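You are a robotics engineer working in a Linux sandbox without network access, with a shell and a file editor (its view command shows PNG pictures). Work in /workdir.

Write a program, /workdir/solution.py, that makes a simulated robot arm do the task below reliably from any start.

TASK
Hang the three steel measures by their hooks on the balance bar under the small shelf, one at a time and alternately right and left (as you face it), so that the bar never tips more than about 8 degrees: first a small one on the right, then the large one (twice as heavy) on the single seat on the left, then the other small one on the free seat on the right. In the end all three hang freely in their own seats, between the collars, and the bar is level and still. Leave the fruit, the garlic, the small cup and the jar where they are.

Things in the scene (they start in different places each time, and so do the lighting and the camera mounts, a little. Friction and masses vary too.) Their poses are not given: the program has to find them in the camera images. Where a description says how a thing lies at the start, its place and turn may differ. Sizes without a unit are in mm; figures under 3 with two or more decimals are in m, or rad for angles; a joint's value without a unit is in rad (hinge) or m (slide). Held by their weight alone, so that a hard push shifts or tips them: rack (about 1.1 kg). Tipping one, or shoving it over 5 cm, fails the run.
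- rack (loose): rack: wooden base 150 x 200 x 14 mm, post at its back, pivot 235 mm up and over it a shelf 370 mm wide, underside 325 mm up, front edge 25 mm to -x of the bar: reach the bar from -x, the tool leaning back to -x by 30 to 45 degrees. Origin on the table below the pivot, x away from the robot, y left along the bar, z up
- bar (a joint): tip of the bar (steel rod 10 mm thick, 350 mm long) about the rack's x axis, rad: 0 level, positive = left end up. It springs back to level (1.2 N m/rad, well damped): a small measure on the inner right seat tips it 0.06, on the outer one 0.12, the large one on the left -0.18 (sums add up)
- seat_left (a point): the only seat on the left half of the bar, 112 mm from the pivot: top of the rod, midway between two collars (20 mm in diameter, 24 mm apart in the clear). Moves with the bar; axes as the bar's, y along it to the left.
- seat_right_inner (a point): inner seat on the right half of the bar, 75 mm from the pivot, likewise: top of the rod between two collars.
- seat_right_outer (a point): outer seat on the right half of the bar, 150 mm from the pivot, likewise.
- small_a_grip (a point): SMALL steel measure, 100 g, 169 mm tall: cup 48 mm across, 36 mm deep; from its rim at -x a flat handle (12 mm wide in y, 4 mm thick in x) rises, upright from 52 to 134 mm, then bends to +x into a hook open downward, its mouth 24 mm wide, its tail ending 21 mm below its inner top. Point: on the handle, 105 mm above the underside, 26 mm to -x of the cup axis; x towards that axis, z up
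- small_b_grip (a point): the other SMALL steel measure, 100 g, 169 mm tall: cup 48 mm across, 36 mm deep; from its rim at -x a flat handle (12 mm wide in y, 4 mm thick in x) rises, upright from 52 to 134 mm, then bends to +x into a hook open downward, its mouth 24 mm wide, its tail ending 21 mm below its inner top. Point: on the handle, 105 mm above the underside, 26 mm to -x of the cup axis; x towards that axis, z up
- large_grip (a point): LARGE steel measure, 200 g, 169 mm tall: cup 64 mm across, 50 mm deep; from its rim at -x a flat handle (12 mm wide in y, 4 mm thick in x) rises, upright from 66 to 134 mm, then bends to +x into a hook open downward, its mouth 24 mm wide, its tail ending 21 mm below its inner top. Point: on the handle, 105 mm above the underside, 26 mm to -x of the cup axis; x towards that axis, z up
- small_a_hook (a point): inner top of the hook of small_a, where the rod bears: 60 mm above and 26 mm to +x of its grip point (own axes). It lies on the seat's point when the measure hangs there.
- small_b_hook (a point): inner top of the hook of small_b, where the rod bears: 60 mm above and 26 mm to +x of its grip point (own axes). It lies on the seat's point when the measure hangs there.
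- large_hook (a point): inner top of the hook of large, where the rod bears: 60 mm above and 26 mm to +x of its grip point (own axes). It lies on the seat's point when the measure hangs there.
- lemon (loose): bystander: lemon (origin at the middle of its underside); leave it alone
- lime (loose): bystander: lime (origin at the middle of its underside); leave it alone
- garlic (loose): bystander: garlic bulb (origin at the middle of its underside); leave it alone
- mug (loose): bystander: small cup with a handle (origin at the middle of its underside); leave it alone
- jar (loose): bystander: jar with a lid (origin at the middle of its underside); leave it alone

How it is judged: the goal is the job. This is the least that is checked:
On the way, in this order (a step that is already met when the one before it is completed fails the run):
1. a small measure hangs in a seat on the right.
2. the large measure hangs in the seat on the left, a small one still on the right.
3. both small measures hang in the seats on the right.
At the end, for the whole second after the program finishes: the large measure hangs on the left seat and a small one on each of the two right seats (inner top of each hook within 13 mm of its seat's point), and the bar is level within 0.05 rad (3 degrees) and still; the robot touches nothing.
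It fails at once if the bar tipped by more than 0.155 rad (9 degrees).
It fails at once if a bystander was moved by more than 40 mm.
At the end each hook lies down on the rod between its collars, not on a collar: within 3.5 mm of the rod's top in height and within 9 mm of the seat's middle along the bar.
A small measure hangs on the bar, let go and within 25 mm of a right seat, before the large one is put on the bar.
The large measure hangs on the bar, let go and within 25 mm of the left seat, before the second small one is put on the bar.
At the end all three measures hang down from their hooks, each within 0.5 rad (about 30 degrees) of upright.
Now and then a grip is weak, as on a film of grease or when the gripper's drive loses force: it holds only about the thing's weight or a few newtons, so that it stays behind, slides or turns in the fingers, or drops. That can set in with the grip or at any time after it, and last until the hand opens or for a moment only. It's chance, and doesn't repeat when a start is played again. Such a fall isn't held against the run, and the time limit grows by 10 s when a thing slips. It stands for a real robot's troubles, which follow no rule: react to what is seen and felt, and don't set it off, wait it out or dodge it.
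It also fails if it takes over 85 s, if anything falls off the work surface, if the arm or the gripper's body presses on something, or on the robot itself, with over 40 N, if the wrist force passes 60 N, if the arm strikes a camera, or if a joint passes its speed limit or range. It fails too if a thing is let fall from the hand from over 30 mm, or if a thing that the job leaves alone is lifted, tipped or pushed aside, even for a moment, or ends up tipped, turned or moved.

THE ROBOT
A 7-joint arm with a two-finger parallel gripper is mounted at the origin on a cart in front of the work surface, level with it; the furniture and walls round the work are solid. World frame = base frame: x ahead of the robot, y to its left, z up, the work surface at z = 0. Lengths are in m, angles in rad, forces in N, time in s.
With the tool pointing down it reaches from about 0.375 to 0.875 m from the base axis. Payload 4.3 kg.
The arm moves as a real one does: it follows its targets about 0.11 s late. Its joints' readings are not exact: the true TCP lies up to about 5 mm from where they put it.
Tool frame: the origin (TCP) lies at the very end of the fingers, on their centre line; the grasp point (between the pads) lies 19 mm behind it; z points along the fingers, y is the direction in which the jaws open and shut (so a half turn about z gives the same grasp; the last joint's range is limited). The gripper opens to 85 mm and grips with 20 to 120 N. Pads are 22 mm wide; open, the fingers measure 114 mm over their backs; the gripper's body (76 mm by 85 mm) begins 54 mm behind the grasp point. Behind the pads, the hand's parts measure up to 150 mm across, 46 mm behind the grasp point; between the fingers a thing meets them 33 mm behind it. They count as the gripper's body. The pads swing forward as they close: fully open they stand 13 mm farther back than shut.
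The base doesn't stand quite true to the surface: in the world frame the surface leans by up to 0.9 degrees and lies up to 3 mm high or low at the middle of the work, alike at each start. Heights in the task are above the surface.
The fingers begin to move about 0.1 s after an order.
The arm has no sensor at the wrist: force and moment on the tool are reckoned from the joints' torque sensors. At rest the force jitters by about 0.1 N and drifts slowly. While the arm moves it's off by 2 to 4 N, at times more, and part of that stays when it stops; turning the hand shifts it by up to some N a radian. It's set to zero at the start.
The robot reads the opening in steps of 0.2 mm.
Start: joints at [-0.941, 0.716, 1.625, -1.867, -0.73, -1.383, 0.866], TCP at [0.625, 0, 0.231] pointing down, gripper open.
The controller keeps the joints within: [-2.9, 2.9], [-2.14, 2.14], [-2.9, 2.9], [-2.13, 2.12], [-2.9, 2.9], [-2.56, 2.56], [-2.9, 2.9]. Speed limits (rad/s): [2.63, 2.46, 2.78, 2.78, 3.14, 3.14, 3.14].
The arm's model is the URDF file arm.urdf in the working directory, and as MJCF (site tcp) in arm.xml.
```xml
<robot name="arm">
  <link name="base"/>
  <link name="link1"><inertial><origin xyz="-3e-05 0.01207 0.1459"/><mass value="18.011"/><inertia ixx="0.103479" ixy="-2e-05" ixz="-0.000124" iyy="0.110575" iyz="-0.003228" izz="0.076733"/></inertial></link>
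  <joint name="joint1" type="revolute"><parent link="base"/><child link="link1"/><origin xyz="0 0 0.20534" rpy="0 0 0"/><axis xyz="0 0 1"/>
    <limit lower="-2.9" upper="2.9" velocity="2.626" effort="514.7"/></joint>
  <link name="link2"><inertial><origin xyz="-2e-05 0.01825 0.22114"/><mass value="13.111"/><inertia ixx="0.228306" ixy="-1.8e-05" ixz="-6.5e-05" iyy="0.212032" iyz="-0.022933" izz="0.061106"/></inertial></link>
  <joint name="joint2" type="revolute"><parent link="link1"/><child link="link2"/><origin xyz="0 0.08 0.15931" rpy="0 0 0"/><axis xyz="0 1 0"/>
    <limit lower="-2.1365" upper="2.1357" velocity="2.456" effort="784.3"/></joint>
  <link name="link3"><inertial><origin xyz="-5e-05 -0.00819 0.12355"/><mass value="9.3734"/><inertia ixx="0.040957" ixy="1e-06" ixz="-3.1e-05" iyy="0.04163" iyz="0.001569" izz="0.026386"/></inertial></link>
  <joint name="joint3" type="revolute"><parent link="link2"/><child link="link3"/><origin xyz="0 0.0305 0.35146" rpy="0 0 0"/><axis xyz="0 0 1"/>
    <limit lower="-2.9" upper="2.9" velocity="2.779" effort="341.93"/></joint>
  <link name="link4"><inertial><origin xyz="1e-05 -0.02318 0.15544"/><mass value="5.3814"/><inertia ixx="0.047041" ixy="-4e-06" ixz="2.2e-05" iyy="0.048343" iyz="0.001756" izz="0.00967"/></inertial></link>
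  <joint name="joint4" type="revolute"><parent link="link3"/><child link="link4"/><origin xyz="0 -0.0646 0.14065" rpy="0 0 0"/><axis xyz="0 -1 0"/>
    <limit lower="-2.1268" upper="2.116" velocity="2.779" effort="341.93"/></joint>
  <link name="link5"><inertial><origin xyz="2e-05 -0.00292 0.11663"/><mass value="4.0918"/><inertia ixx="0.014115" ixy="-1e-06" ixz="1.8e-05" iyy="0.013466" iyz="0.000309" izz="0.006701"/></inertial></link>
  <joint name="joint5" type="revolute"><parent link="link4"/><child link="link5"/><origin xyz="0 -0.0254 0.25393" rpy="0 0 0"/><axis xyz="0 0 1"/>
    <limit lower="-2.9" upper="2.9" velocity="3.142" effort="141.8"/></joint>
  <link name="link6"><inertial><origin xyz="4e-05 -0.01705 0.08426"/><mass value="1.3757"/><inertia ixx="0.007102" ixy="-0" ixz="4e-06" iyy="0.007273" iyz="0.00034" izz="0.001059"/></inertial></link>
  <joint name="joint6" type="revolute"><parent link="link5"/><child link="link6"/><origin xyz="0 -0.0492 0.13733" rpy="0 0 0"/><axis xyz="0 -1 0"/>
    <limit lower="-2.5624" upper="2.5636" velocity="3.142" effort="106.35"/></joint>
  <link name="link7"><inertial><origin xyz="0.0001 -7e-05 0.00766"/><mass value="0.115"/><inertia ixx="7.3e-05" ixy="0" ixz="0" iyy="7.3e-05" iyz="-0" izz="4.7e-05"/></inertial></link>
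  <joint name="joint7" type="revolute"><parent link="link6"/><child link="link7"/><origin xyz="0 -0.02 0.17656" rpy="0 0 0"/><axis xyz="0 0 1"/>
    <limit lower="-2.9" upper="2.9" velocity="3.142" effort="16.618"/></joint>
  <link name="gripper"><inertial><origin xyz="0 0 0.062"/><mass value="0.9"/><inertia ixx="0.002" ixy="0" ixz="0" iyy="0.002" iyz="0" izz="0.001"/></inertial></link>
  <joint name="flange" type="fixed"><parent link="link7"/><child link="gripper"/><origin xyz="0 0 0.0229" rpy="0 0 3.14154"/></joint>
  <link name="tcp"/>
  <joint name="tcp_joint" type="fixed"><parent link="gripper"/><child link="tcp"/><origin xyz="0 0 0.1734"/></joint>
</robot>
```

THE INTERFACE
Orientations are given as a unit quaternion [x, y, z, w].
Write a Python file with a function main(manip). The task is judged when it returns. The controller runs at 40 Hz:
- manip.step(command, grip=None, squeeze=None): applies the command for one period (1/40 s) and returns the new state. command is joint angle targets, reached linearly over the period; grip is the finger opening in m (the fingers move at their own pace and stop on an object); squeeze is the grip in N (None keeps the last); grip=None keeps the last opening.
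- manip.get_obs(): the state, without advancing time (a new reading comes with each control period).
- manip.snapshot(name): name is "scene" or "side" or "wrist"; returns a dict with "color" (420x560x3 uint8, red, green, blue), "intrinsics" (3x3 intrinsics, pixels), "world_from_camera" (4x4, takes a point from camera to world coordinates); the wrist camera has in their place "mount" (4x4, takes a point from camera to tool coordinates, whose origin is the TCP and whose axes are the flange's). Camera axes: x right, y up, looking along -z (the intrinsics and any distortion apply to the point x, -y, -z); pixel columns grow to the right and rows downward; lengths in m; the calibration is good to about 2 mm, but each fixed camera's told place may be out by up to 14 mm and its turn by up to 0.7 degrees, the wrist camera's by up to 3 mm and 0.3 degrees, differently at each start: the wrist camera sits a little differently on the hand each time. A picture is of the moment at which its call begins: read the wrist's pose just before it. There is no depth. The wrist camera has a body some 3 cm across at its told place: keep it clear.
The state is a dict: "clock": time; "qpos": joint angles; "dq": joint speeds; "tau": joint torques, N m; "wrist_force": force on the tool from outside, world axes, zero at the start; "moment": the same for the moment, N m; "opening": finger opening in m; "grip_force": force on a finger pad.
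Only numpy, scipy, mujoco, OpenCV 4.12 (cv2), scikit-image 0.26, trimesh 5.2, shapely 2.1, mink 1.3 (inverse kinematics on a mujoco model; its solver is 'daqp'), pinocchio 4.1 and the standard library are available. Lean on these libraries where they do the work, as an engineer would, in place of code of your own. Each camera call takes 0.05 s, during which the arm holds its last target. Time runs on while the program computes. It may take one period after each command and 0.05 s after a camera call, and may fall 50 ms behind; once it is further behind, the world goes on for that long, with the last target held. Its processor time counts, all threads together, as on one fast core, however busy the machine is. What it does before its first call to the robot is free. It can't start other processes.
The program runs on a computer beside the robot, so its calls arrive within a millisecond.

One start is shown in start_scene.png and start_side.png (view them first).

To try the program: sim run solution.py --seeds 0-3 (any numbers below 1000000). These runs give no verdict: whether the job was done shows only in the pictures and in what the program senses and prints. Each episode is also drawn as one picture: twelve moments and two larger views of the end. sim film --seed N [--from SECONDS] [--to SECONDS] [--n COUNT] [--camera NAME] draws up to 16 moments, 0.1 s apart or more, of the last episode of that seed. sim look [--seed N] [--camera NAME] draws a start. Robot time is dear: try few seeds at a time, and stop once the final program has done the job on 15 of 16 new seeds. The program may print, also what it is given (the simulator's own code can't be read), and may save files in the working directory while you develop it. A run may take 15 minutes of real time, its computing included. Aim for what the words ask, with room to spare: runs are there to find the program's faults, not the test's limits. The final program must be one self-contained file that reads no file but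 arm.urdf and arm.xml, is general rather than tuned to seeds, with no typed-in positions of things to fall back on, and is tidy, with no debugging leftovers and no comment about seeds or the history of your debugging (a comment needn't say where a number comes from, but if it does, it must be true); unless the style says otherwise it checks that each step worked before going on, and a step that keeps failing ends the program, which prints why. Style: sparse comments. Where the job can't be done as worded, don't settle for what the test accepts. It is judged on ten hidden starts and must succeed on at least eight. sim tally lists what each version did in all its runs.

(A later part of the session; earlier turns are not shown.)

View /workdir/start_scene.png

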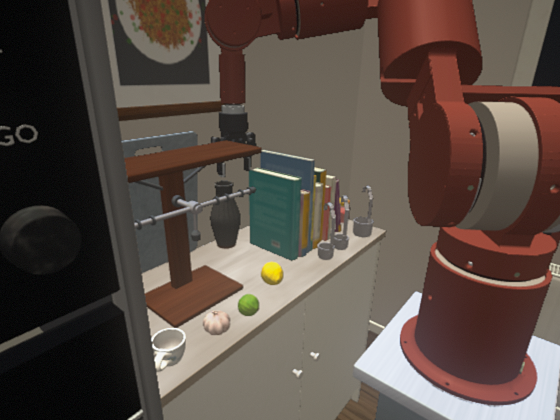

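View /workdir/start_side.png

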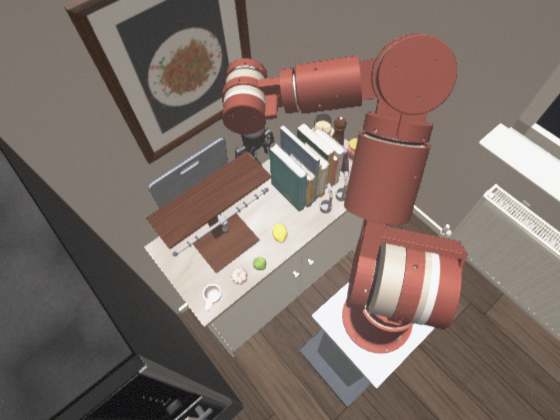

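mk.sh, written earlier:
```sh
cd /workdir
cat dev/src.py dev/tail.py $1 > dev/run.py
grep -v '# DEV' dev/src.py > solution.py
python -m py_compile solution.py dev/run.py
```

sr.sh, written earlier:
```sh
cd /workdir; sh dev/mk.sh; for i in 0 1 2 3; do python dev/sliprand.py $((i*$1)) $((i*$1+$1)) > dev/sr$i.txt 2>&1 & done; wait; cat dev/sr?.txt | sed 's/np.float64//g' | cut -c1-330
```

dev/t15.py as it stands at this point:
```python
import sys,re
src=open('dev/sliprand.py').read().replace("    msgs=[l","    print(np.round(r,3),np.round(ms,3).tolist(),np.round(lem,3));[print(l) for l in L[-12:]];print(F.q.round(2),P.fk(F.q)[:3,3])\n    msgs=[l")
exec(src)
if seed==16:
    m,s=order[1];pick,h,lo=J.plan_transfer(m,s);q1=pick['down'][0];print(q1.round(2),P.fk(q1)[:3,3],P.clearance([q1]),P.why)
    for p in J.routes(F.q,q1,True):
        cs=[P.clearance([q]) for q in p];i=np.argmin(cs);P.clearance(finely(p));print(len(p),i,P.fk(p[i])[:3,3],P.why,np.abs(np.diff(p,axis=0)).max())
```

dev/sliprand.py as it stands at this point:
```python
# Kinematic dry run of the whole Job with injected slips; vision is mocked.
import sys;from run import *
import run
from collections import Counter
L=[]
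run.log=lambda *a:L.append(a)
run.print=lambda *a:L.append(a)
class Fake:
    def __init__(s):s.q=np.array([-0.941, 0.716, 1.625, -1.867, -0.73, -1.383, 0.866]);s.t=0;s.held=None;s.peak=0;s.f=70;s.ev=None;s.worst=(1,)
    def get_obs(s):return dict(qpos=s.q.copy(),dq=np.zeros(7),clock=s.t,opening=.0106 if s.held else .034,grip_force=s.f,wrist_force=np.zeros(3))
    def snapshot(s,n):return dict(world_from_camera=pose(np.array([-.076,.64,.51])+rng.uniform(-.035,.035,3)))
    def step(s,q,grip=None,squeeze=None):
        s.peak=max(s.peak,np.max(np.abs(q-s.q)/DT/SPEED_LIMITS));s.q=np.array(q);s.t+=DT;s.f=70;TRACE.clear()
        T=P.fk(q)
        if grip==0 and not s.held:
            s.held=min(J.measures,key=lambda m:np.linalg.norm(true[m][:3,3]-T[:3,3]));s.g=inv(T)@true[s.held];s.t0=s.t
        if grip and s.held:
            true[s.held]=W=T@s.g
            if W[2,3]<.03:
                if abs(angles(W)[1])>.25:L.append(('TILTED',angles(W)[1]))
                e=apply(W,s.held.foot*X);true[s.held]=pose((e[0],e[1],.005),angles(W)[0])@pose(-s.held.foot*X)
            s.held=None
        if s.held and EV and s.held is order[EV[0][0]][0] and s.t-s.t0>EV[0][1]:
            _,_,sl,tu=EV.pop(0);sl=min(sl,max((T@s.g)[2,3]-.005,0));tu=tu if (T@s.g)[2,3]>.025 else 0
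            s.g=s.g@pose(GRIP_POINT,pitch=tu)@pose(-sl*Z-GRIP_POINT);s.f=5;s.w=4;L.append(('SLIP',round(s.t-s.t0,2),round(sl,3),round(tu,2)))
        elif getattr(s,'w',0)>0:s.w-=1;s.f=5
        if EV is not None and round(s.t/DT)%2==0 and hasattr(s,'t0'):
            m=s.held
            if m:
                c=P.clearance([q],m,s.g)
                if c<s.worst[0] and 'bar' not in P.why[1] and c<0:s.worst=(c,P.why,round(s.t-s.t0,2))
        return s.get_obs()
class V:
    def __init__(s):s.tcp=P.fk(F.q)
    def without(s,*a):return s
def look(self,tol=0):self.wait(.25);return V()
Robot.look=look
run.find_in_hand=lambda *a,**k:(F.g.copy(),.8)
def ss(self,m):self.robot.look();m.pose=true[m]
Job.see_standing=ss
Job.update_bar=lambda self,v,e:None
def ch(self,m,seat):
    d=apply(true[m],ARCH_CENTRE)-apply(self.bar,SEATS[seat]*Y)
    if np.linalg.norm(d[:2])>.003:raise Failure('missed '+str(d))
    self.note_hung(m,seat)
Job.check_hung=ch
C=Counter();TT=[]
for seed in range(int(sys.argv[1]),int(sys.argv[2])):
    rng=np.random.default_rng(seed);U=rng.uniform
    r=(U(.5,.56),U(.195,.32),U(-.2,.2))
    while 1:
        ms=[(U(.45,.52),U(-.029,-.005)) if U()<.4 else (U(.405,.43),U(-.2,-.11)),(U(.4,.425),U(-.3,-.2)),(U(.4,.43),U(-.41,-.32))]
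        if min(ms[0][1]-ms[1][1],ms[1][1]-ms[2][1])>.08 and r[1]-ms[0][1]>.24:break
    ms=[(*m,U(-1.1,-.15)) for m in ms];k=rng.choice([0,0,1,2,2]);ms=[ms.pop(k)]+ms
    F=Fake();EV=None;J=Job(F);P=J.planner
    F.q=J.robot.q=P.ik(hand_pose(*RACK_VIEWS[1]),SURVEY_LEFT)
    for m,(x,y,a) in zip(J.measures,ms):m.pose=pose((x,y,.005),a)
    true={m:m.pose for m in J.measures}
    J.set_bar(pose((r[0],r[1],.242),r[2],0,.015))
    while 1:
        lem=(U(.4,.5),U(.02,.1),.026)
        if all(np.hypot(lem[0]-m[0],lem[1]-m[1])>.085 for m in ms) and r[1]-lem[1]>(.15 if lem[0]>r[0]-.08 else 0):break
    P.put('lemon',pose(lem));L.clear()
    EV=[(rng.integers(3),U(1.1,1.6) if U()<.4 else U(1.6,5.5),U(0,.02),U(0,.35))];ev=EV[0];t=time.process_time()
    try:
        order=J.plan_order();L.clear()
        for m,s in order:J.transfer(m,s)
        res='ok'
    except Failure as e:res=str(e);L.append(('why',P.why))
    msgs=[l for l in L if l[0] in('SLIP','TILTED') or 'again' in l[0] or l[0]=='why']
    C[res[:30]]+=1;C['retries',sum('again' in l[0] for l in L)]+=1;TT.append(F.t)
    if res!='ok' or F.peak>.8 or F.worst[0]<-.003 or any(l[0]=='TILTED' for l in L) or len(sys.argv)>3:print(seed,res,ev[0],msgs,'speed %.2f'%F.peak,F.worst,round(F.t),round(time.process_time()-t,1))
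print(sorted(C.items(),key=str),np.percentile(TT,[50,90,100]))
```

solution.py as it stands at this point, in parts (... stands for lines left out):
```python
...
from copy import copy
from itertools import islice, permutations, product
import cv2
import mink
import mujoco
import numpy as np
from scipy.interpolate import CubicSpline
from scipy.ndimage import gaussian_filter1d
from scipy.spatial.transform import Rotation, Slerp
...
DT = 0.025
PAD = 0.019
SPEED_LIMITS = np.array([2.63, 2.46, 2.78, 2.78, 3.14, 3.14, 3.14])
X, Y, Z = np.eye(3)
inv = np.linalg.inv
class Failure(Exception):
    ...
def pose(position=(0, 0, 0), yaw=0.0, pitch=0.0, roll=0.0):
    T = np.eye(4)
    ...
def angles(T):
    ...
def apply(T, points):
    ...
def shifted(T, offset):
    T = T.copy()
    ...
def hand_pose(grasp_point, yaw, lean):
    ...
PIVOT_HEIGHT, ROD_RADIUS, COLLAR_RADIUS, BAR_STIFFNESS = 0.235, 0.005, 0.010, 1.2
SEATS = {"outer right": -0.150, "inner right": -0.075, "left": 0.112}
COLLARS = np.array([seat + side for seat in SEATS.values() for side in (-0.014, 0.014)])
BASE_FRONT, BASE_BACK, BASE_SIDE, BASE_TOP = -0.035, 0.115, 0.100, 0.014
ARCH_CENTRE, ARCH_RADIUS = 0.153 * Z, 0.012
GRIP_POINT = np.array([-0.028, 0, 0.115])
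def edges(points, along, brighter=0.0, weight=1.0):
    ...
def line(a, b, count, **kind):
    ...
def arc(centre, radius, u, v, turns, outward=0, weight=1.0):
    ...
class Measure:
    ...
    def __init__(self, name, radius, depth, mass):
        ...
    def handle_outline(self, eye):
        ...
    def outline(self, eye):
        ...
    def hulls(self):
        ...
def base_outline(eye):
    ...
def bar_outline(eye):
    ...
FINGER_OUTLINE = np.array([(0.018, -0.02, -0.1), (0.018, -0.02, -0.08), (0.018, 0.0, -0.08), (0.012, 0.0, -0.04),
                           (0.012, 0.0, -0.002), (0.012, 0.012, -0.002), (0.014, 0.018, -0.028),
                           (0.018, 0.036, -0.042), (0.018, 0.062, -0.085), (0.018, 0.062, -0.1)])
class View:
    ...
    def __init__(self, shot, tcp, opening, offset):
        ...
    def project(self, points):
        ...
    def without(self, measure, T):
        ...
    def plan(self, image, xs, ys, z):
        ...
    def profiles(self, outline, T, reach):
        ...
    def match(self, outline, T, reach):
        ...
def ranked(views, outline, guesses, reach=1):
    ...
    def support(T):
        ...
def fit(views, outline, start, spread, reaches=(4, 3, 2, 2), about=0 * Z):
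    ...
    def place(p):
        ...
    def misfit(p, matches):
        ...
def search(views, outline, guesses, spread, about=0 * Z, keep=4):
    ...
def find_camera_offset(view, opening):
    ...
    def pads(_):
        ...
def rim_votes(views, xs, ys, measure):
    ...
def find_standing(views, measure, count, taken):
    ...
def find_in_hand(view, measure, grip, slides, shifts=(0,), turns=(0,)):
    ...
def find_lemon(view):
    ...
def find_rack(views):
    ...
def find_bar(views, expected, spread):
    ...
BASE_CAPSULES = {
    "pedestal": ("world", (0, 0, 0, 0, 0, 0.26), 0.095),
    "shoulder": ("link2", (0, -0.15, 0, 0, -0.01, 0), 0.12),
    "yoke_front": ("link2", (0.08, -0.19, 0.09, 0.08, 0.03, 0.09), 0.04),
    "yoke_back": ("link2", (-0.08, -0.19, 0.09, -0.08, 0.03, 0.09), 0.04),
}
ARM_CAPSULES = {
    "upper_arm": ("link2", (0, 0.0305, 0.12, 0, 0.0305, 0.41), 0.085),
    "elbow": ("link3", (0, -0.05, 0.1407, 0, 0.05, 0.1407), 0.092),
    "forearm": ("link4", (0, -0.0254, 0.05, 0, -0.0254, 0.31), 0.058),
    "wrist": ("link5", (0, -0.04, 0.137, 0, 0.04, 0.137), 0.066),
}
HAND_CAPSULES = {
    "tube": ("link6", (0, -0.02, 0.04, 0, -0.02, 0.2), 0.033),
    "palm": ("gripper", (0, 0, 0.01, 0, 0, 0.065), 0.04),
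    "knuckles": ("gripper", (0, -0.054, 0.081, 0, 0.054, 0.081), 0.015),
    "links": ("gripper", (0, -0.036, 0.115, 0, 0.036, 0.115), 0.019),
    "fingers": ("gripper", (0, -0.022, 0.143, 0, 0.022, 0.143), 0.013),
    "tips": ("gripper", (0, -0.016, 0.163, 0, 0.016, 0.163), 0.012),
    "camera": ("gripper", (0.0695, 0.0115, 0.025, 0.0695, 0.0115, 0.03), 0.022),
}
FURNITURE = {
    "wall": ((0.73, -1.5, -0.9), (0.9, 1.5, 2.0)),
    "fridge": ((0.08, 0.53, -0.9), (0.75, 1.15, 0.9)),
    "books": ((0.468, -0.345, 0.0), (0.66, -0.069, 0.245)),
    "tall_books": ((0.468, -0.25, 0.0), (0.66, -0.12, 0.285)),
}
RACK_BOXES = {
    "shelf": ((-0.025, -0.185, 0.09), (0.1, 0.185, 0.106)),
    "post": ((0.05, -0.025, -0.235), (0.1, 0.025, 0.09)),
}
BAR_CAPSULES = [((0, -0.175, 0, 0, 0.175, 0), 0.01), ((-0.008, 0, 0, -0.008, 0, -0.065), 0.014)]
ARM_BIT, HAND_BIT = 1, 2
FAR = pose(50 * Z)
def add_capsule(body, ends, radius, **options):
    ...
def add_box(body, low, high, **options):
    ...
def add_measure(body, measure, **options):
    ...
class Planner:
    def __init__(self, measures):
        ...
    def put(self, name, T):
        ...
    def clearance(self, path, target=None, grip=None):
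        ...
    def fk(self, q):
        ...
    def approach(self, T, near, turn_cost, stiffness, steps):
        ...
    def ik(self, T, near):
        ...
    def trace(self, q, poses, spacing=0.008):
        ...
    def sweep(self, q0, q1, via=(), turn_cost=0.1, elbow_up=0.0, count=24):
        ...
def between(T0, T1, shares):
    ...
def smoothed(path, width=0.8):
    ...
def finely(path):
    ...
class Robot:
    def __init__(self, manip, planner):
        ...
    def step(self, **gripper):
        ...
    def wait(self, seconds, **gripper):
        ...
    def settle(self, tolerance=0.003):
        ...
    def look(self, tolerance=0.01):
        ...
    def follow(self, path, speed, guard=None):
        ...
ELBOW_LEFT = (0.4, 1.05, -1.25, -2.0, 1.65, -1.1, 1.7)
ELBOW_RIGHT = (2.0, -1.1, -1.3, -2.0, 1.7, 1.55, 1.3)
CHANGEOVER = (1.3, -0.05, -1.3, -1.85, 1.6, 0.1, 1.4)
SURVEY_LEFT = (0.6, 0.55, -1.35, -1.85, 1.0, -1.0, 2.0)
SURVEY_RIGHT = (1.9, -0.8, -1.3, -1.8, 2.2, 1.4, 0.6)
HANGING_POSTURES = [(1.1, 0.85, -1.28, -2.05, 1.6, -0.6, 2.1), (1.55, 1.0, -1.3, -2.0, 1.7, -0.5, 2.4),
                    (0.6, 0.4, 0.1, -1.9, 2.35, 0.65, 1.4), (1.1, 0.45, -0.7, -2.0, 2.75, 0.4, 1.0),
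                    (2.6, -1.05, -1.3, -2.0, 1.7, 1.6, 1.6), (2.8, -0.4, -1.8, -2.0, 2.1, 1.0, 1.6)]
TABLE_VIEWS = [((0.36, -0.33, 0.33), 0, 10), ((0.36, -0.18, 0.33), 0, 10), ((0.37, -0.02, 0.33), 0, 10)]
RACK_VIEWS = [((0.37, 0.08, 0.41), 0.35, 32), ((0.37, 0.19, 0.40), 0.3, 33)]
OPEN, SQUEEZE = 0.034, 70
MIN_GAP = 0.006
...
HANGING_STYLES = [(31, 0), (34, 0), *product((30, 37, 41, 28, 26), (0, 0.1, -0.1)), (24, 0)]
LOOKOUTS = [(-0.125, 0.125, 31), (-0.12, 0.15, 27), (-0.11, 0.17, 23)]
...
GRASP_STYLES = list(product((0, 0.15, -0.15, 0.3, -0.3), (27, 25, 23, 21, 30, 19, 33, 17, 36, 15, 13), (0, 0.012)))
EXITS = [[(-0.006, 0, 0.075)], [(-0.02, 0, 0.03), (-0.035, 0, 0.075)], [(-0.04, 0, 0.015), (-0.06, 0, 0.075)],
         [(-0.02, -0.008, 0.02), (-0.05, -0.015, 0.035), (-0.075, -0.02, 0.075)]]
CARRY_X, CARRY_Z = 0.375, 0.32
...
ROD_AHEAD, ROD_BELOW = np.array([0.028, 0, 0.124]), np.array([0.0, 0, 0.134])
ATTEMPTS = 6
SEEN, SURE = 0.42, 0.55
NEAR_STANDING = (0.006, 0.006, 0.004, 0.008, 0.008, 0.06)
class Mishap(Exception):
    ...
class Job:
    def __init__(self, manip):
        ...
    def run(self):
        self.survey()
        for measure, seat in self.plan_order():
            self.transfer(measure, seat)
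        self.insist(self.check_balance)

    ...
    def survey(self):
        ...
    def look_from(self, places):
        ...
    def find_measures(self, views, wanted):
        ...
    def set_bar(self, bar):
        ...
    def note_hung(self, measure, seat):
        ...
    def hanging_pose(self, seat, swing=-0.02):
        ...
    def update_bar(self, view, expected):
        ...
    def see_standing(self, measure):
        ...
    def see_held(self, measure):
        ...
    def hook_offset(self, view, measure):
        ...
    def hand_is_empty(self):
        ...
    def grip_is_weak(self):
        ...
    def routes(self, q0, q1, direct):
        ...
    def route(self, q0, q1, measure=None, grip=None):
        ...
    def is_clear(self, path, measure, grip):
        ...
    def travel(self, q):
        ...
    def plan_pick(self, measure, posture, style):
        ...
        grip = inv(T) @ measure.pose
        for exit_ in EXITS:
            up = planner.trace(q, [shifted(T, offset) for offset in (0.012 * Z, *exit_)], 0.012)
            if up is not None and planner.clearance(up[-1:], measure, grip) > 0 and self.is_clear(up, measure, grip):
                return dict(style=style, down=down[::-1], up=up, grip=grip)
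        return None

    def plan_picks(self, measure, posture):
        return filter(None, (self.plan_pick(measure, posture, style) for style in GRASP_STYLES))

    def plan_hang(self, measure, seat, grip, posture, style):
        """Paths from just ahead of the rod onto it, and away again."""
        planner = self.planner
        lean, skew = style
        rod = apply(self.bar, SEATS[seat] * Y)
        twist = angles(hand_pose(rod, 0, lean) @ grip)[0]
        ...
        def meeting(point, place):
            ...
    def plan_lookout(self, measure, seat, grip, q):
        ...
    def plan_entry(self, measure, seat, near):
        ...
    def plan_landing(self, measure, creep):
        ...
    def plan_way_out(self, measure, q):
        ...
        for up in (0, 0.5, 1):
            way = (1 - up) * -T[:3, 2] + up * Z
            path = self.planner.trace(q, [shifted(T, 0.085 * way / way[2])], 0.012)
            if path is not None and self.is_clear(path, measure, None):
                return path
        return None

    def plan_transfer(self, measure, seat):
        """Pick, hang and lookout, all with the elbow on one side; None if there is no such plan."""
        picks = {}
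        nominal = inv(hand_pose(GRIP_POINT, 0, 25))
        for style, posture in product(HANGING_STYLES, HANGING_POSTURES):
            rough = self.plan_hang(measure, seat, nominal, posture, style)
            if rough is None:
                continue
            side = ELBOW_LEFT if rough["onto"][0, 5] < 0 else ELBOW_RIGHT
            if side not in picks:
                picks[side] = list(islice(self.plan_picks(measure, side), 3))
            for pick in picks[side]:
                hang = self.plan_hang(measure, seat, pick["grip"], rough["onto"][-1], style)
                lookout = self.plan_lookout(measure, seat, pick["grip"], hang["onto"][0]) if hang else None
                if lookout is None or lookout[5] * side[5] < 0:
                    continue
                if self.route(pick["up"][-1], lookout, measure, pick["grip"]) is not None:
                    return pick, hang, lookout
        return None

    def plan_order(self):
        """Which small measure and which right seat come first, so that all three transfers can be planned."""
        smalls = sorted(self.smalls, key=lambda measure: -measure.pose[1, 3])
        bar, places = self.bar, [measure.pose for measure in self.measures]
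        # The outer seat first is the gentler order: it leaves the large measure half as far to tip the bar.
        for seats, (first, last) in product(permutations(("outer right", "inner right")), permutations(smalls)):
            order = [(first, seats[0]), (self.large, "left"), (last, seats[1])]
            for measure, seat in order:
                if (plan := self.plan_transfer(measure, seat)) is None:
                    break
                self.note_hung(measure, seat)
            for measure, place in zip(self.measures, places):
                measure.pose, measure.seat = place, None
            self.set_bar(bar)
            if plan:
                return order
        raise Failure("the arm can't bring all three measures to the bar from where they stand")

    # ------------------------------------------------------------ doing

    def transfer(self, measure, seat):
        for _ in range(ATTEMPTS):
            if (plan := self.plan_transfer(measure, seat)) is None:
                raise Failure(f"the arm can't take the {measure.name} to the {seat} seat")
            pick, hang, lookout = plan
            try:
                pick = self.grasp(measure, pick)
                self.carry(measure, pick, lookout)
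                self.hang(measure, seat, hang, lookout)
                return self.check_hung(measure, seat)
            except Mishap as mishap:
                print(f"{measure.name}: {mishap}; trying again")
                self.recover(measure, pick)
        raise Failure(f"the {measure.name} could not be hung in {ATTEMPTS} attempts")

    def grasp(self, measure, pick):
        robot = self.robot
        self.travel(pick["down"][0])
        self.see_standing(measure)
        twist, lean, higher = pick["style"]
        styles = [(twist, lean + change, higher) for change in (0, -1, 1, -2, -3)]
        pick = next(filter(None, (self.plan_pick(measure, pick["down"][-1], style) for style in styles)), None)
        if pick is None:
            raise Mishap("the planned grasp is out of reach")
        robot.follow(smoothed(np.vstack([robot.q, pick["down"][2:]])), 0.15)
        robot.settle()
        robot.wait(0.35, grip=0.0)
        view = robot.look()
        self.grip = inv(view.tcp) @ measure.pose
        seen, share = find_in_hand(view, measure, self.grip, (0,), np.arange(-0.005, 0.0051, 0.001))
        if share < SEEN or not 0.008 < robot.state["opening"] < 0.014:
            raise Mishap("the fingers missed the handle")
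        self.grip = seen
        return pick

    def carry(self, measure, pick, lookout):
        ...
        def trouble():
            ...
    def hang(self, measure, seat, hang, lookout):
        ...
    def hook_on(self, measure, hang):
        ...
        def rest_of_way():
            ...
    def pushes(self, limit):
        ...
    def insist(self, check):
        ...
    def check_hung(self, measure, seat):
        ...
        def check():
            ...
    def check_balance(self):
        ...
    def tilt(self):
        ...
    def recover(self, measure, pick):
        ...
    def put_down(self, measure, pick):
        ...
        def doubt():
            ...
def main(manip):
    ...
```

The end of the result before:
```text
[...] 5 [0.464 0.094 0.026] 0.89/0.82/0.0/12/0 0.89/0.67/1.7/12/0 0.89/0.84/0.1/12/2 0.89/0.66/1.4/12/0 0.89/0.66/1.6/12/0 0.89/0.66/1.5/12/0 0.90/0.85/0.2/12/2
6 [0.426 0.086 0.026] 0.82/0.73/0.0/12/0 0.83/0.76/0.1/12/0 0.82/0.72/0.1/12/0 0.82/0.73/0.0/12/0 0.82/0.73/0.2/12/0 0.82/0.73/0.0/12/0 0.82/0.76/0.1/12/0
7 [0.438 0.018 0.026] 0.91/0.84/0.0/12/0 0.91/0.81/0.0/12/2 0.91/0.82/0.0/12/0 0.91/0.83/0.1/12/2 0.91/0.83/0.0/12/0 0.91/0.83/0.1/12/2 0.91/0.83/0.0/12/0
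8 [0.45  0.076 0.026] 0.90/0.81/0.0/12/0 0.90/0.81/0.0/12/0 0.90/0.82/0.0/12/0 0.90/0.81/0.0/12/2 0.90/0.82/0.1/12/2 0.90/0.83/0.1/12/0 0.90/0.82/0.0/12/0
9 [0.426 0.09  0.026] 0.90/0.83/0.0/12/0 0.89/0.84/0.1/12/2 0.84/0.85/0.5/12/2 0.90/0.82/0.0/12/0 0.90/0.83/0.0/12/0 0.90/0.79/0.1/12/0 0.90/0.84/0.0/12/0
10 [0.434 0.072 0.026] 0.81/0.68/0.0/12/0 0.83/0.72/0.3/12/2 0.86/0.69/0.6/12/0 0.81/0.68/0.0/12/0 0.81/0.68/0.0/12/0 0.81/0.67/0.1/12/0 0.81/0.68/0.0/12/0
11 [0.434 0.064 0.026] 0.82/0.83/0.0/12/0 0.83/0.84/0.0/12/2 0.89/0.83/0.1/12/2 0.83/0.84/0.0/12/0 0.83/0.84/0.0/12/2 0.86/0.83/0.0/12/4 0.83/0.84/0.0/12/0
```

```bash
cd /workdir && md5sum solution.py && sim run solution.py --seeds 400-403 | grep -v "^  printed"
```

```text
270309fc23174f7f62fd241248aadd9b  solution.py
seed 400: ran (54.31 s, 0.91 s of it while the program computed)
  peaks (forces smoothed over 0.04 s; joint_speed as a share of its limit): {'wrist_N': 15.62, 'joint_speed': 0.61}
    small measure 2: the grip is weak; trying again
    The small measure 2 hangs in the outer right seat, 6 mm from its middle; the bar tips 6.5 degrees.
    The large measure hangs in the left seat, 0 mm from its middle; the bar tips -3.3 degrees.
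    The small measure 1 hangs in the inner right seat, 1 mm from its middle; the bar tips -0.1 degrees.
    All three measures hang in their seats and the bar is level and still.
seed 401: ran (50.45 s, 0.95 s of it while the program computed)
  peaks (forces smoothed over 0.04 s; joint_speed as a share of its limit): {'wrist_N': 12.46, 'joint_speed': 0.57}
    The small measure 2 hangs in the outer right seat, 5 mm from its middle; the bar tips 6.7 degrees.
    large measure: the planned grasp is out of reach; trying again
    The large measure hangs in the left seat, 1 mm from its middle; the bar tips -3.0 degrees.
    The small measure 1 hangs in the inner right seat, 1 mm from its middle; the bar tips 0.2 degrees.
    All three measures hang in their seats and the bar is level and still.
seed 402: ran (48.43 s, 0.86 s of it while the program computed)
  peaks (forces smoothed over 0.04 s; joint_speed as a share of its limit): {'wrist_N': 9.78, 'joint_speed': 0.59}
    The small measure 2 hangs in the outer right seat, 4 mm from its middle; the bar tips 6.3 degrees.
    The large measure hangs in the left seat, 0 mm from its middle; the bar tips -3.2 degrees.
    The small measure 1 hangs in the inner right seat, 0 mm from its middle; the bar tips 0.1 degrees.
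    All three measures hang in their seats and the bar is level and still.
seed 403: ran (17.64 s, 4.02 s of it while the program computed)
  peaks (forces smoothed over 0.04 s; joint_speed as a share of its limit): {'wrist_N': 2.95, 'joint_speed': 0.57}
    small measure 2: the planned grasp is out of reach; trying again
    Stopped: the arm can't take the small measure 2 to the outer right seat
seed 400 drawn, picture: /workdir/pics/film_34_400.png
seed 401 drawn, picture: /workdir/pics/film_34_401.png
seed 402 drawn, picture: /workdir/pics/film_34_402.png
seed 403 drawn, picture: /workdir/pics/film_34_403.png
4 run
```

View /workdir/pics/film_34_403.png

```bash
cd /workdir && cat > dev/surv.py <<'E'

def _run(self):
    self.survey();m,s=self.plan_order()[0];pick=self.plan_transfer(m,s)[0]
    self.travel(pick["down"][0]);self.see_standing(m)
    pickle.dump(dict(poses=[m.pose for m in self.measures],bar=self.bar,mocap=self.planner.data.mocap_pos.copy(),q=self.robot.q),open('dev/state.pkl','wb'))
    raise Failure('survey only')
Job.run=_run
E
sh dev/mk.sh dev/surv.py; sim run dev/run.py --seeds 403 | cut -c1-200 | uniq -c -f1 | head -50
```

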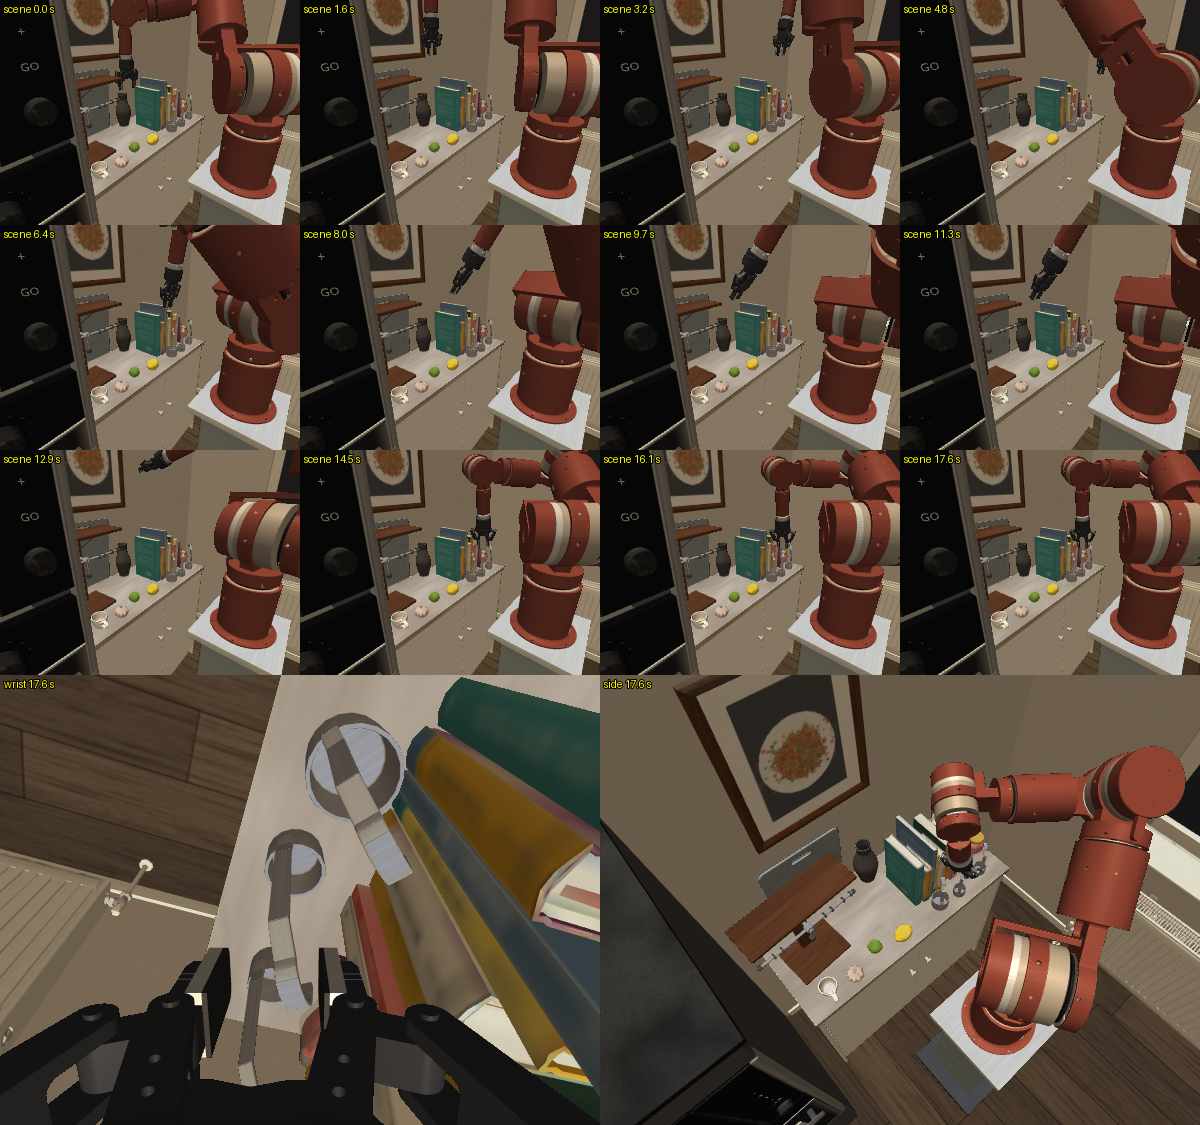

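```text
      1 seed 403: ran (16.74 s, 3.27 s of it while the program computed)
      1   peaks (forces smoothed over 0.04 s; joint_speed as a share of its limit): {'wrist_N': 2.95, 'joint_speed': 0.57}
      1   printed:
      1       4.5 pads [ 0.001   0.0016  0.      0.0001 -0.0002 -0.0002] 1.0
      1       6.8 standing large measure [ 0.4217 -0.139   0.005  -0.6692] 0.73 0.18 0.26
      1       7.0 standing small measure 1 [ 0.4109 -0.2264  0.0046 -0.9363] 0.71 [ 0.4311 -0.3528  0.0041 -0.7225] 0.79 0.27 0.26
      1       9.0 base [ 0.5303  0.3139 -0.0023  0.0936  0.0074 -0.0003] 0.9013157894736842
      1       9.1 bar [0.531  0.3119 0.2393 0.1001 0.0073 0.0227] 0.8698630136986302 rel [-0.0013 -0.0022  0.2415  0.0065 -0.0001  0.0229]
     54       9.5   no hang
      1      10.4 plan small measure 2 outer right pick (-0.3, 17, 0.012) [ 2.15 -1.12 -1.44 -1.9   1.79  1.71  2.15] hang (28, 0.1) [ 2.88 -1.14 -1.35 -1.82  1.56  1.73  1.67]
      1      10.5 plan large measure left pick (0, 21, 0) [ 2.26 -1.14 -1.36 -2.09  1.7   1.65  1.9 ] hang (31, 0) [ 0.64  0.51  0.17 -1.8   2.29  0.56  1.35]
      1      10.6 plan small measure 1 inner right pick (0, 27, 0) [ 0.03  1.18 -1.24 -1.94  1.81 -0.96  1.82] hang (31, 0) [ 1.29  1.03 -1.19 -1.84  1.45 -0.64  2.48]
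     54      11.0   no hang
      1      12.0 plan small measure 2 outer right pick (-0.3, 17, 0.012) [ 2.15 -1.12 -1.44 -1.9   1.79  1.71  2.15] hang (28, 0.1) [ 2.88 -1.14 -1.35 -1.82  1.56  1.73  1.67]
      1      15.4 pregrasp [ 0.4078 -0.225  -0.0002 -0.9159  0.0029 -0.0066] 0.69 rel [-0.003  -0.0016 -0.0048  0.0204  0.0055 -0.0032]
      1     Stopped: survey only
      1      15.4 end
      1     low force []
      1     saved 12
      1 seed 403 drawn, picture: /workdir/pics/film_35_403.png
      1 1 run
```

```bash
cd /workdir && python - <<'E'
p='dev/src.py'; s=open(p).read()
def rep(a,b):
    global s
    assert s.count(a)==1,(s.count(a),a)
    s=s.replace(a,b)
rep('''        for measure, seat in self.plan_order():
            self.transfer(measure, seat)
''','''        self.hang_all()
''')
a=s.index('    def transfer(self, measure, seat):');b=s.index('    def grasp(self, measure, pick):')
s=s[:a]+'''    def hang_all(self):
        for step in range(3):
            for _ in range(ATTEMPTS):
                if step == 0:
                    order = self.plan_order()
                if self.transfer(*order[step]):
                    break
            else:
                raise Failure(f"the {order[step][0].name} could not be hung in {ATTEMPTS} attempts")

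    def transfer(self, measure, seat):
        """One attempt to hang a measure; after a mishap, get ready for the next and return False."""
        if (plan := self.plan_transfer(measure, seat)) is None:
            raise Failure(f"the arm can't take the {measure.name} to the {seat} seat")
        pick, hang, lookout = plan
        try:
            pick = self.grasp(measure, pick)
            self.carry(measure, pick, lookout)
            self.hang(measure, seat, hang, lookout)
        except Mishap as mishap:
            print(f"{measure.name}: {mishap}; trying again")
            log("mishap")  # DEV
            self.recover(measure, pick)
            return False
        self.check_hung(measure, seat)
        return True

'''+s[b:]
rep('''    def plan_picks(self, measure, posture):
        return filter(None, (self.plan_pick(measure, posture, style) for style in GRASP_STYLES))

''','')
rep('''    def plan_transfer(self, measure, seat):
        """Pick, hang and lookout, all with the elbow on one side; None if there is no such plan."""
        picks = {}
''','''    def plan_transfer(self, measure, seat, plain=False):
        """Pick, hang and lookout, all with the elbow on one side; None if there is no such plan.

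        A `plain` plan has the hand square to the handle and to the bar, and well leant back.
        """
        grasp_styles = [style for style in GRASP_STYLES if not plain or (style[0] == 0 and style[1] > 20)]
        picks = {}
''')
rep("in product(HANGING_STYLES, HANGING_POSTURES):","in product(HANGING_STYLES[:3] if plain else HANGING_STYLES, HANGING_POSTURES):")
rep("picks[side] = list(islice(self.plan_picks(measure, side), 3))","picks[side] = list(islice(filter(None, (self.plan_pick(measure, side, s) for s in grasp_styles)), 3))")
rep('''        for seats, (first, last) in product(permutations(("outer right", "inner right")), permutations(smalls)):
            order = [(first, seats[0]), (self.large, "left"), (last, seats[1])]
            for measure, seat in order:
                if (plan := self.plan_transfer(measure, seat)) is None:
''','''        seatings = permutations(("outer right", "inner right"))
        for seats, plain, (first, last) in product(seatings, (True, False), permutations(smalls)):
            order = [(first, seats[0]), (self.large, "left"), (last, seats[1])]
            for measure, seat in order:
                if (plan := self.plan_transfer(measure, seat, plain and measure is first)) is None:
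''')
rep('''        # The outer seat first is the gentler order: it leaves the large measure half as far to tip the bar.
''','''        # With the outer seat first, the large measure leaves the bar tipped half as far.
''')
open(p,'w').write(s)
p='dev/sliprand.py'; s=open(p).read()
s=s.replace("for m,s in order:J.transfer(m,s)","J.hang_all()").replace("order=J.plan_order();L.clear()","L.clear()")
s=s.replace("s.held is order[EV[0][0]][0]","sum(m.seat is not None for m in J.measures)==EV[0][0]")
s=s.replace("def ss(self,m):self.robot.look();m.pose=true[m]","""def ss(self,m):
    self.robot.look()
    if m not in OFF:OFF.add(m);true[m]=shifted(true[m],rng.normal(0,.0012,3)*(1,1,.3)+((-.004,-.002,-.004) if F.q[5]>0 else (.001,-.001,-.001)))
    m.pose=true[m]
OFF=set()""").replace("(e[0],e[1],.005)","(e[0],e[1],J.Z0[s.held])").replace("s.t0=s.t\n","s.t0=s.t;J.Z0[s.held]=true[s.held][2,3]\n").replace("J=Job(F);","J=Job(F);J.Z0={};")
s=s.replace("(U(.4,.425),U(-.3,-.2)),(U(.4,.43),U(-.41,-.32))","(U(.405,.435),U(-.3,-.2)),(U(.405,.435),U(-.41,-.32))").replace("ms[1][1]-ms[2][1])>.08","ms[1][1]-ms[2][1])>.078")
s=s.replace("'again' in l[0] or l[0]=='why']","'again' in l[0] or l[0]=='why'][-4:]").replace("if res!='ok' or","if res!='ok':print(np.round(r,3),np.round(ms,3).tolist())\n    if res!='ok' or")
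open(p,'w').write(s)
E
time sh dev/sr.sh 75
```

```text
[0.551 0.215 0.023] [[0.435, -0.217, -1.093], [0.492, -0.027, -0.521], [0.406, -0.359, -0.93]]
17 the arm can't bring all three measures to the bar from where they stand 0 [('why', (0.0037, ['palm', 'rack']))] speed 0.00 (1,) 0 29.4
[0.522 0.291 0.068] [[0.416, -0.11, -0.465], [0.435, -0.205, -0.526], [0.411, -0.348, -0.556]]
61 the arm can't take the large measure to the left seat 1 [('large measure: the grip gave way; trying again',), ('TILTED', (0.30050720345349347)), ('large measure: the planned grasp is out of reach; trying again',), ('why', (0.0013, ['palm', 'rack']))] speed 0.56 (1,) 20 3.1
[("the arm can't bring all three ", 1), ("the arm can't take the large m", 1), ('ok', 73), (('retries', 0), 39), (('retries', 1), 35), (('retries', 2), 1)] [39.825 43.845 52.85 ]
[ 0.54   0.254 -0.027] [[0.435, -0.203, -1.044], [0.472, -0.028, -0.821], [0.421, -0.321, -0.549]]
128 the arm can't bring all three measures to the bar from where they stand 0 [('why', (0.0037, ['palm', 'rack']))] speed 0.00 (1,) 0 33.4
[ 0.505  0.228 -0.111] [[0.422, -0.403, -0.238], [0.514, -0.016, -0.964], [0.413, -0.236, -0.814]]
149 the arm can't bring all three measures to the bar from where they stand 0 [('why', (0.0011, ['palm', 'rack']))] speed 0.00 (1,) 0 13.1
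[("the arm can't bring all three ", 2), ('ok', 73), (('retries', 0), 33), (('retries', 1), 38), (('retries', 2), 4)] [40.825 47.845 53.425]
[('ok', 75), (('retries', 0), 35), (('retries', 1), 39), (('retries', 2), 1)] [40.15 49.72 52.85]
[0.513 0.239 0.095] [[0.411, -0.153, -0.86], [0.407, -0.253, -0.516], [0.418, -0.398, -0.525]]
241 missed [ 0.0071  0.0007 -0.0176] 2 [('SLIP', 5.32, 0.001, 0.2), ('why', (-0.009, ['held small measure 2', 'bar']))] speed 0.56 (1,) 34 1.5
[('missed [ 0.0071  0.0007 -0.017', 1), ('ok', 74), (('retries', 0), 42), (('retries', 1), 33)] [39.625 45.495 52.85 ]

real	3m35.735s
user	12m42.445s
sys	0m0.582s
```

```bash
cd /workdir && sh dev/mk.sh && python - <<'E'
import sys;sys.path.insert(0,'dev')
import run,pickle,time;from run import *
run.log=lambda *a:print(*a) if a[0]=='plan' else None
st=pickle.load(open('dev/state.pkl','rb'))
class Fake:
    def get_obs(self):return dict(qpos=st['q'],clock=0)
    def snapshot(self,n):return dict(world_from_camera=pose(st['mocap'][2]))
J=Job(Fake());J.planner.data.mocap_pos[:]=st['mocap']
for m,T in zip(J.measures,st['poses']):m.pose=T
J.set_bar(st['bar']);t=time.process_time();print([(m.name,s) for m,s in J.plan_order()],time.process_time()-t)
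E
md5sum solution.py; sim run solution.py --seeds 500-503 | grep -v "^  printed"
```

```text
plan small measure 1 outer right pick (0, 27, 0) [ 0.03  1.18 -1.24 -1.94  1.81 -0.96  1.82] hang (31, 0) [ 1.08  0.89 -1.05 -1.92  1.53 -0.55  2.17]
plan large measure left pick (0, 21, 0) [ 2.26 -1.14 -1.36 -2.09  1.7   1.65  1.9 ] hang (31, 0) [ 0.64  0.51  0.17 -1.8   2.29  0.56  1.35]
plan small measure 2 inner right pick (0, 27, 0.012) [ 0.49  1.26 -1.34 -2.09  1.75 -0.86  2.34] hang (31, 0) [ 1.31  1.02 -1.21 -1.83  1.42 -0.66  2.51]
[('small measure 1', 'outer right'), ('large measure', 'left'), ('small measure 2', 'inner right')] 0.86206319
ed58327cb3cc53cf0e95a1efcf7ec83b  solution.py
seed 500: ran (62.19 s, 1.69 s of it while the program computed)
  peaks (forces smoothed over 0.04 s; joint_speed as a share of its limit): {'wrist_N': 20.51, 'joint_speed': 0.58}
    small measure 1: the grip is weak; trying again
    The small measure 1 hangs in the outer right seat, 5 mm from its middle; the bar tips 6.9 degrees.
    large measure: the grip is weak; trying again
    large measure: the grip is weak; trying again
    The large measure hangs in the left seat, 0 mm from its middle; the bar tips -3.6 degrees.
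    The small measure 2 hangs in the inner right seat, 0 mm from its middle; the bar tips -0.4 degrees.
    All three measures hang in their seats and the bar is level and still.
seed 501: ran (49.6 s, 0.8 s of it while the program computed)
  peaks (forces smoothed over 0.04 s; joint_speed as a share of its limit): {'wrist_N': 14.92, 'joint_speed': 0.6}
    The small measure 2 hangs in the outer right seat, 6 mm from its middle; the bar tips 6.8 degrees.
    The large measure hangs in the left seat, 1 mm from its middle; the bar tips -3.8 degrees.
    The small measure 1 hangs in the inner right seat, 1 mm from its middle; the bar tips -0.4 degrees.
    All three measures hang in their seats and the bar is level and still.
seed 502: ran (45.96 s, 0.91 s of it while the program computed)
  peaks (forces smoothed over 0.04 s; joint_speed as a share of its limit): {'wrist_N': 25.02, 'joint_speed': 0.57}
    The small measure 2 hangs in the outer right seat, 4 mm from its middle; the bar tips 6.7 degrees.
    The large measure hangs in the left seat, 0 mm from its middle; the bar tips -3.2 degrees.
    The small measure 1 hangs in the inner right seat, 0 mm from its middle; the bar tips -0.2 degrees.
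    All three measures hang in their seats and the bar is level and still.
seed 503: ran (25.02 s, 2.0 s of it while the program computed)
  peaks (forces smoothed over 0.04 s; joint_speed as a share of its limit): {'wrist_N': 23.28, 'joint_speed': 0.57}
    The small measure 2 hangs in the outer right seat, 5 mm from its middle; the bar tips 6.1 degrees.
    large measure: the planned grasp is out of reach; trying again
    Stopped: the arm can't take the large measure to the left seat
seed 500 drawn, picture: /workdir/pics/film_39_500.png
seed 501 drawn, picture: /workdir/pics/film_39_501.png
seed 502 drawn, picture: /workdir/pics/film_39_502.png
seed 503 drawn, picture: /workdir/pics/film_39_503.png
4 run
```

View /workdir/pics/film_39_503.png

```bash
cd /workdir && cat > dev/surv.py <<'E'

def _run(self):
    self.survey();o=self.plan_order();before=[m.pose for m in self.measures];m=self.large
    pick=self.plan_transfer(m,'left')[0]
    self.travel(pick["down"][0]);self.see_standing(m)
    pickle.dump(dict(before=before,poses=[m.pose for m in self.measures],bar=self.bar,mocap=self.planner.data.mocap_pos.copy(),q=self.robot.q),open('dev/state.pkl','wb'))
    raise Failure('survey only')
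Job.run=_run
E
sh dev/mk.sh dev/surv.py; sim run dev/run.py --seeds 503 | cut -c1-200 | uniq -c -f1 | head -50
```

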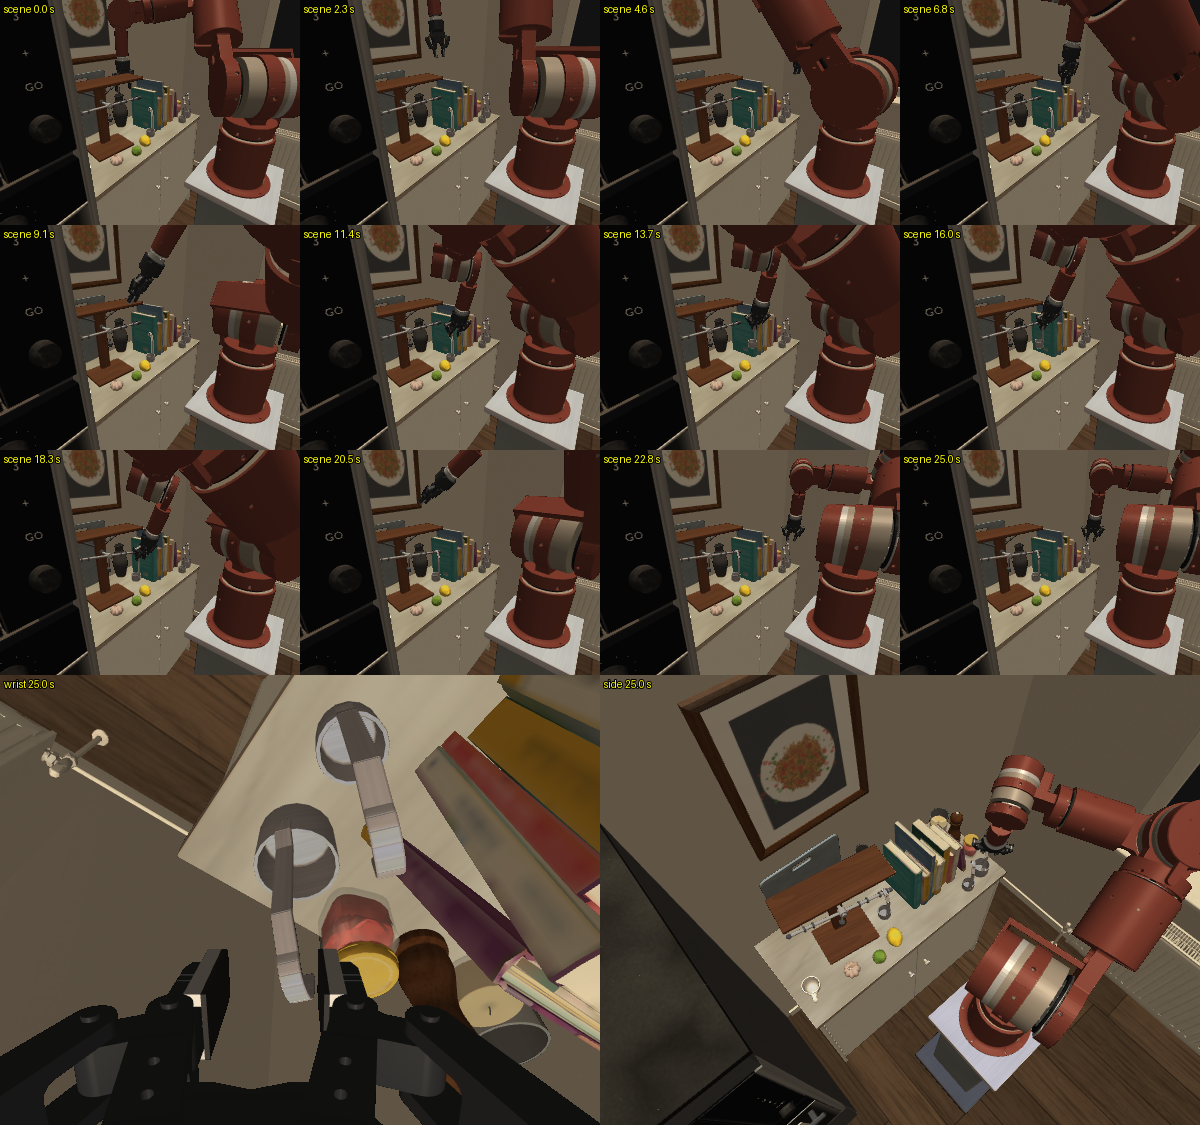

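```text
      1 seed 503: ran (15.54 s, 2.17 s of it while the program computed)
      1   peaks (forces smoothed over 0.04 s; joint_speed as a share of its limit): {'wrist_N': 2.95, 'joint_speed': 0.57}
      1   printed:
      1       4.5 pads [ 0.0009  0.0014  0.      0.0001 -0.0001  0.0005] 1.0
      1       6.8 standing large measure [ 0.4345 -0.3771  0.0066 -0.6205] 0.82 0.25 0.31
      1       6.9 standing small measure 1 [ 0.4687 -0.0308  0.0042 -0.4907] 0.71 [ 0.4144 -0.29    0.0061 -0.6637] 0.74 0.27 0.26
      1       8.9 base [ 0.5243  0.1926 -0.0009 -0.14    0.0061  0.001 ] 0.8947368421052632
      1       9.0 bar [ 0.5252  0.192   0.2411 -0.1439  0.0061  0.023 ] 0.6103448275862069 rel [-0.0005 -0.0003  0.242  -0.0039  0.0001  0.022 ]
      1       9.2 plan small measure 2 outer right pick (0, 27, 0.012) [ 0.92  0.99 -1.09 -2.09  1.57 -0.51  2.45] hang (31, 0) [ 1.02  0.92 -1.2  -2.05  1.61 -0.62  2.15]
      1       9.4   no lookout
      2       9.4   no hang
      1       9.5   no lookout
      2       9.5   no hang
      1       9.7   no lookout
      1       9.7 plan large measure left pick (-0.3, 21, 0.012) [ 1.81 -1.18 -1.43 -1.79  1.62  1.55  1.41] hang (34, 0) [ 0.72  0.53 -0.   -1.75  2.33  0.79  1.74]
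      1       9.8 plan small measure 1 inner right pick (0, 27, 0) [ 0.15  1.16 -1.25 -2.07  1.86 -0.96  1.73] hang (31, 0) [ 1.21  0.92 -1.14 -1.97  1.38 -0.51  2.57]
      1       9.9   no lookout
      2       9.9   no hang
      1      10.0   no lookout
      2      10.0   no hang
      1      10.1   no lookout
      2      10.1   no hang
      1      10.3   no lookout
      2      10.3   no hang
      1      10.5   no lookout
      2      10.5   no hang
      1      10.7   no lookout
      2      10.7   no hang
      1      10.8   no lookout
      1      10.9 plan large measure left pick (-0.3, 21, 0.012) [ 1.81 -1.18 -1.43 -1.79  1.62  1.55  1.41] hang (30, 0.1) [ 0.63  0.51  0.05 -1.8   2.37  0.69  1.58]
      1      14.2 pregrasp [ 0.4302 -0.3726  0.001  -0.616   0.0005 -0.0076] 0.72 rel [-0.0062  0.0012 -0.0056  0.0045  0.0062 -0.0014]
      1     Stopped: survey only
      1      14.2 end
      1     low force []
      1     saved 13
      1 seed 503 drawn, picture: /workdir/pics/film_40_503.png
      1 1 run
```

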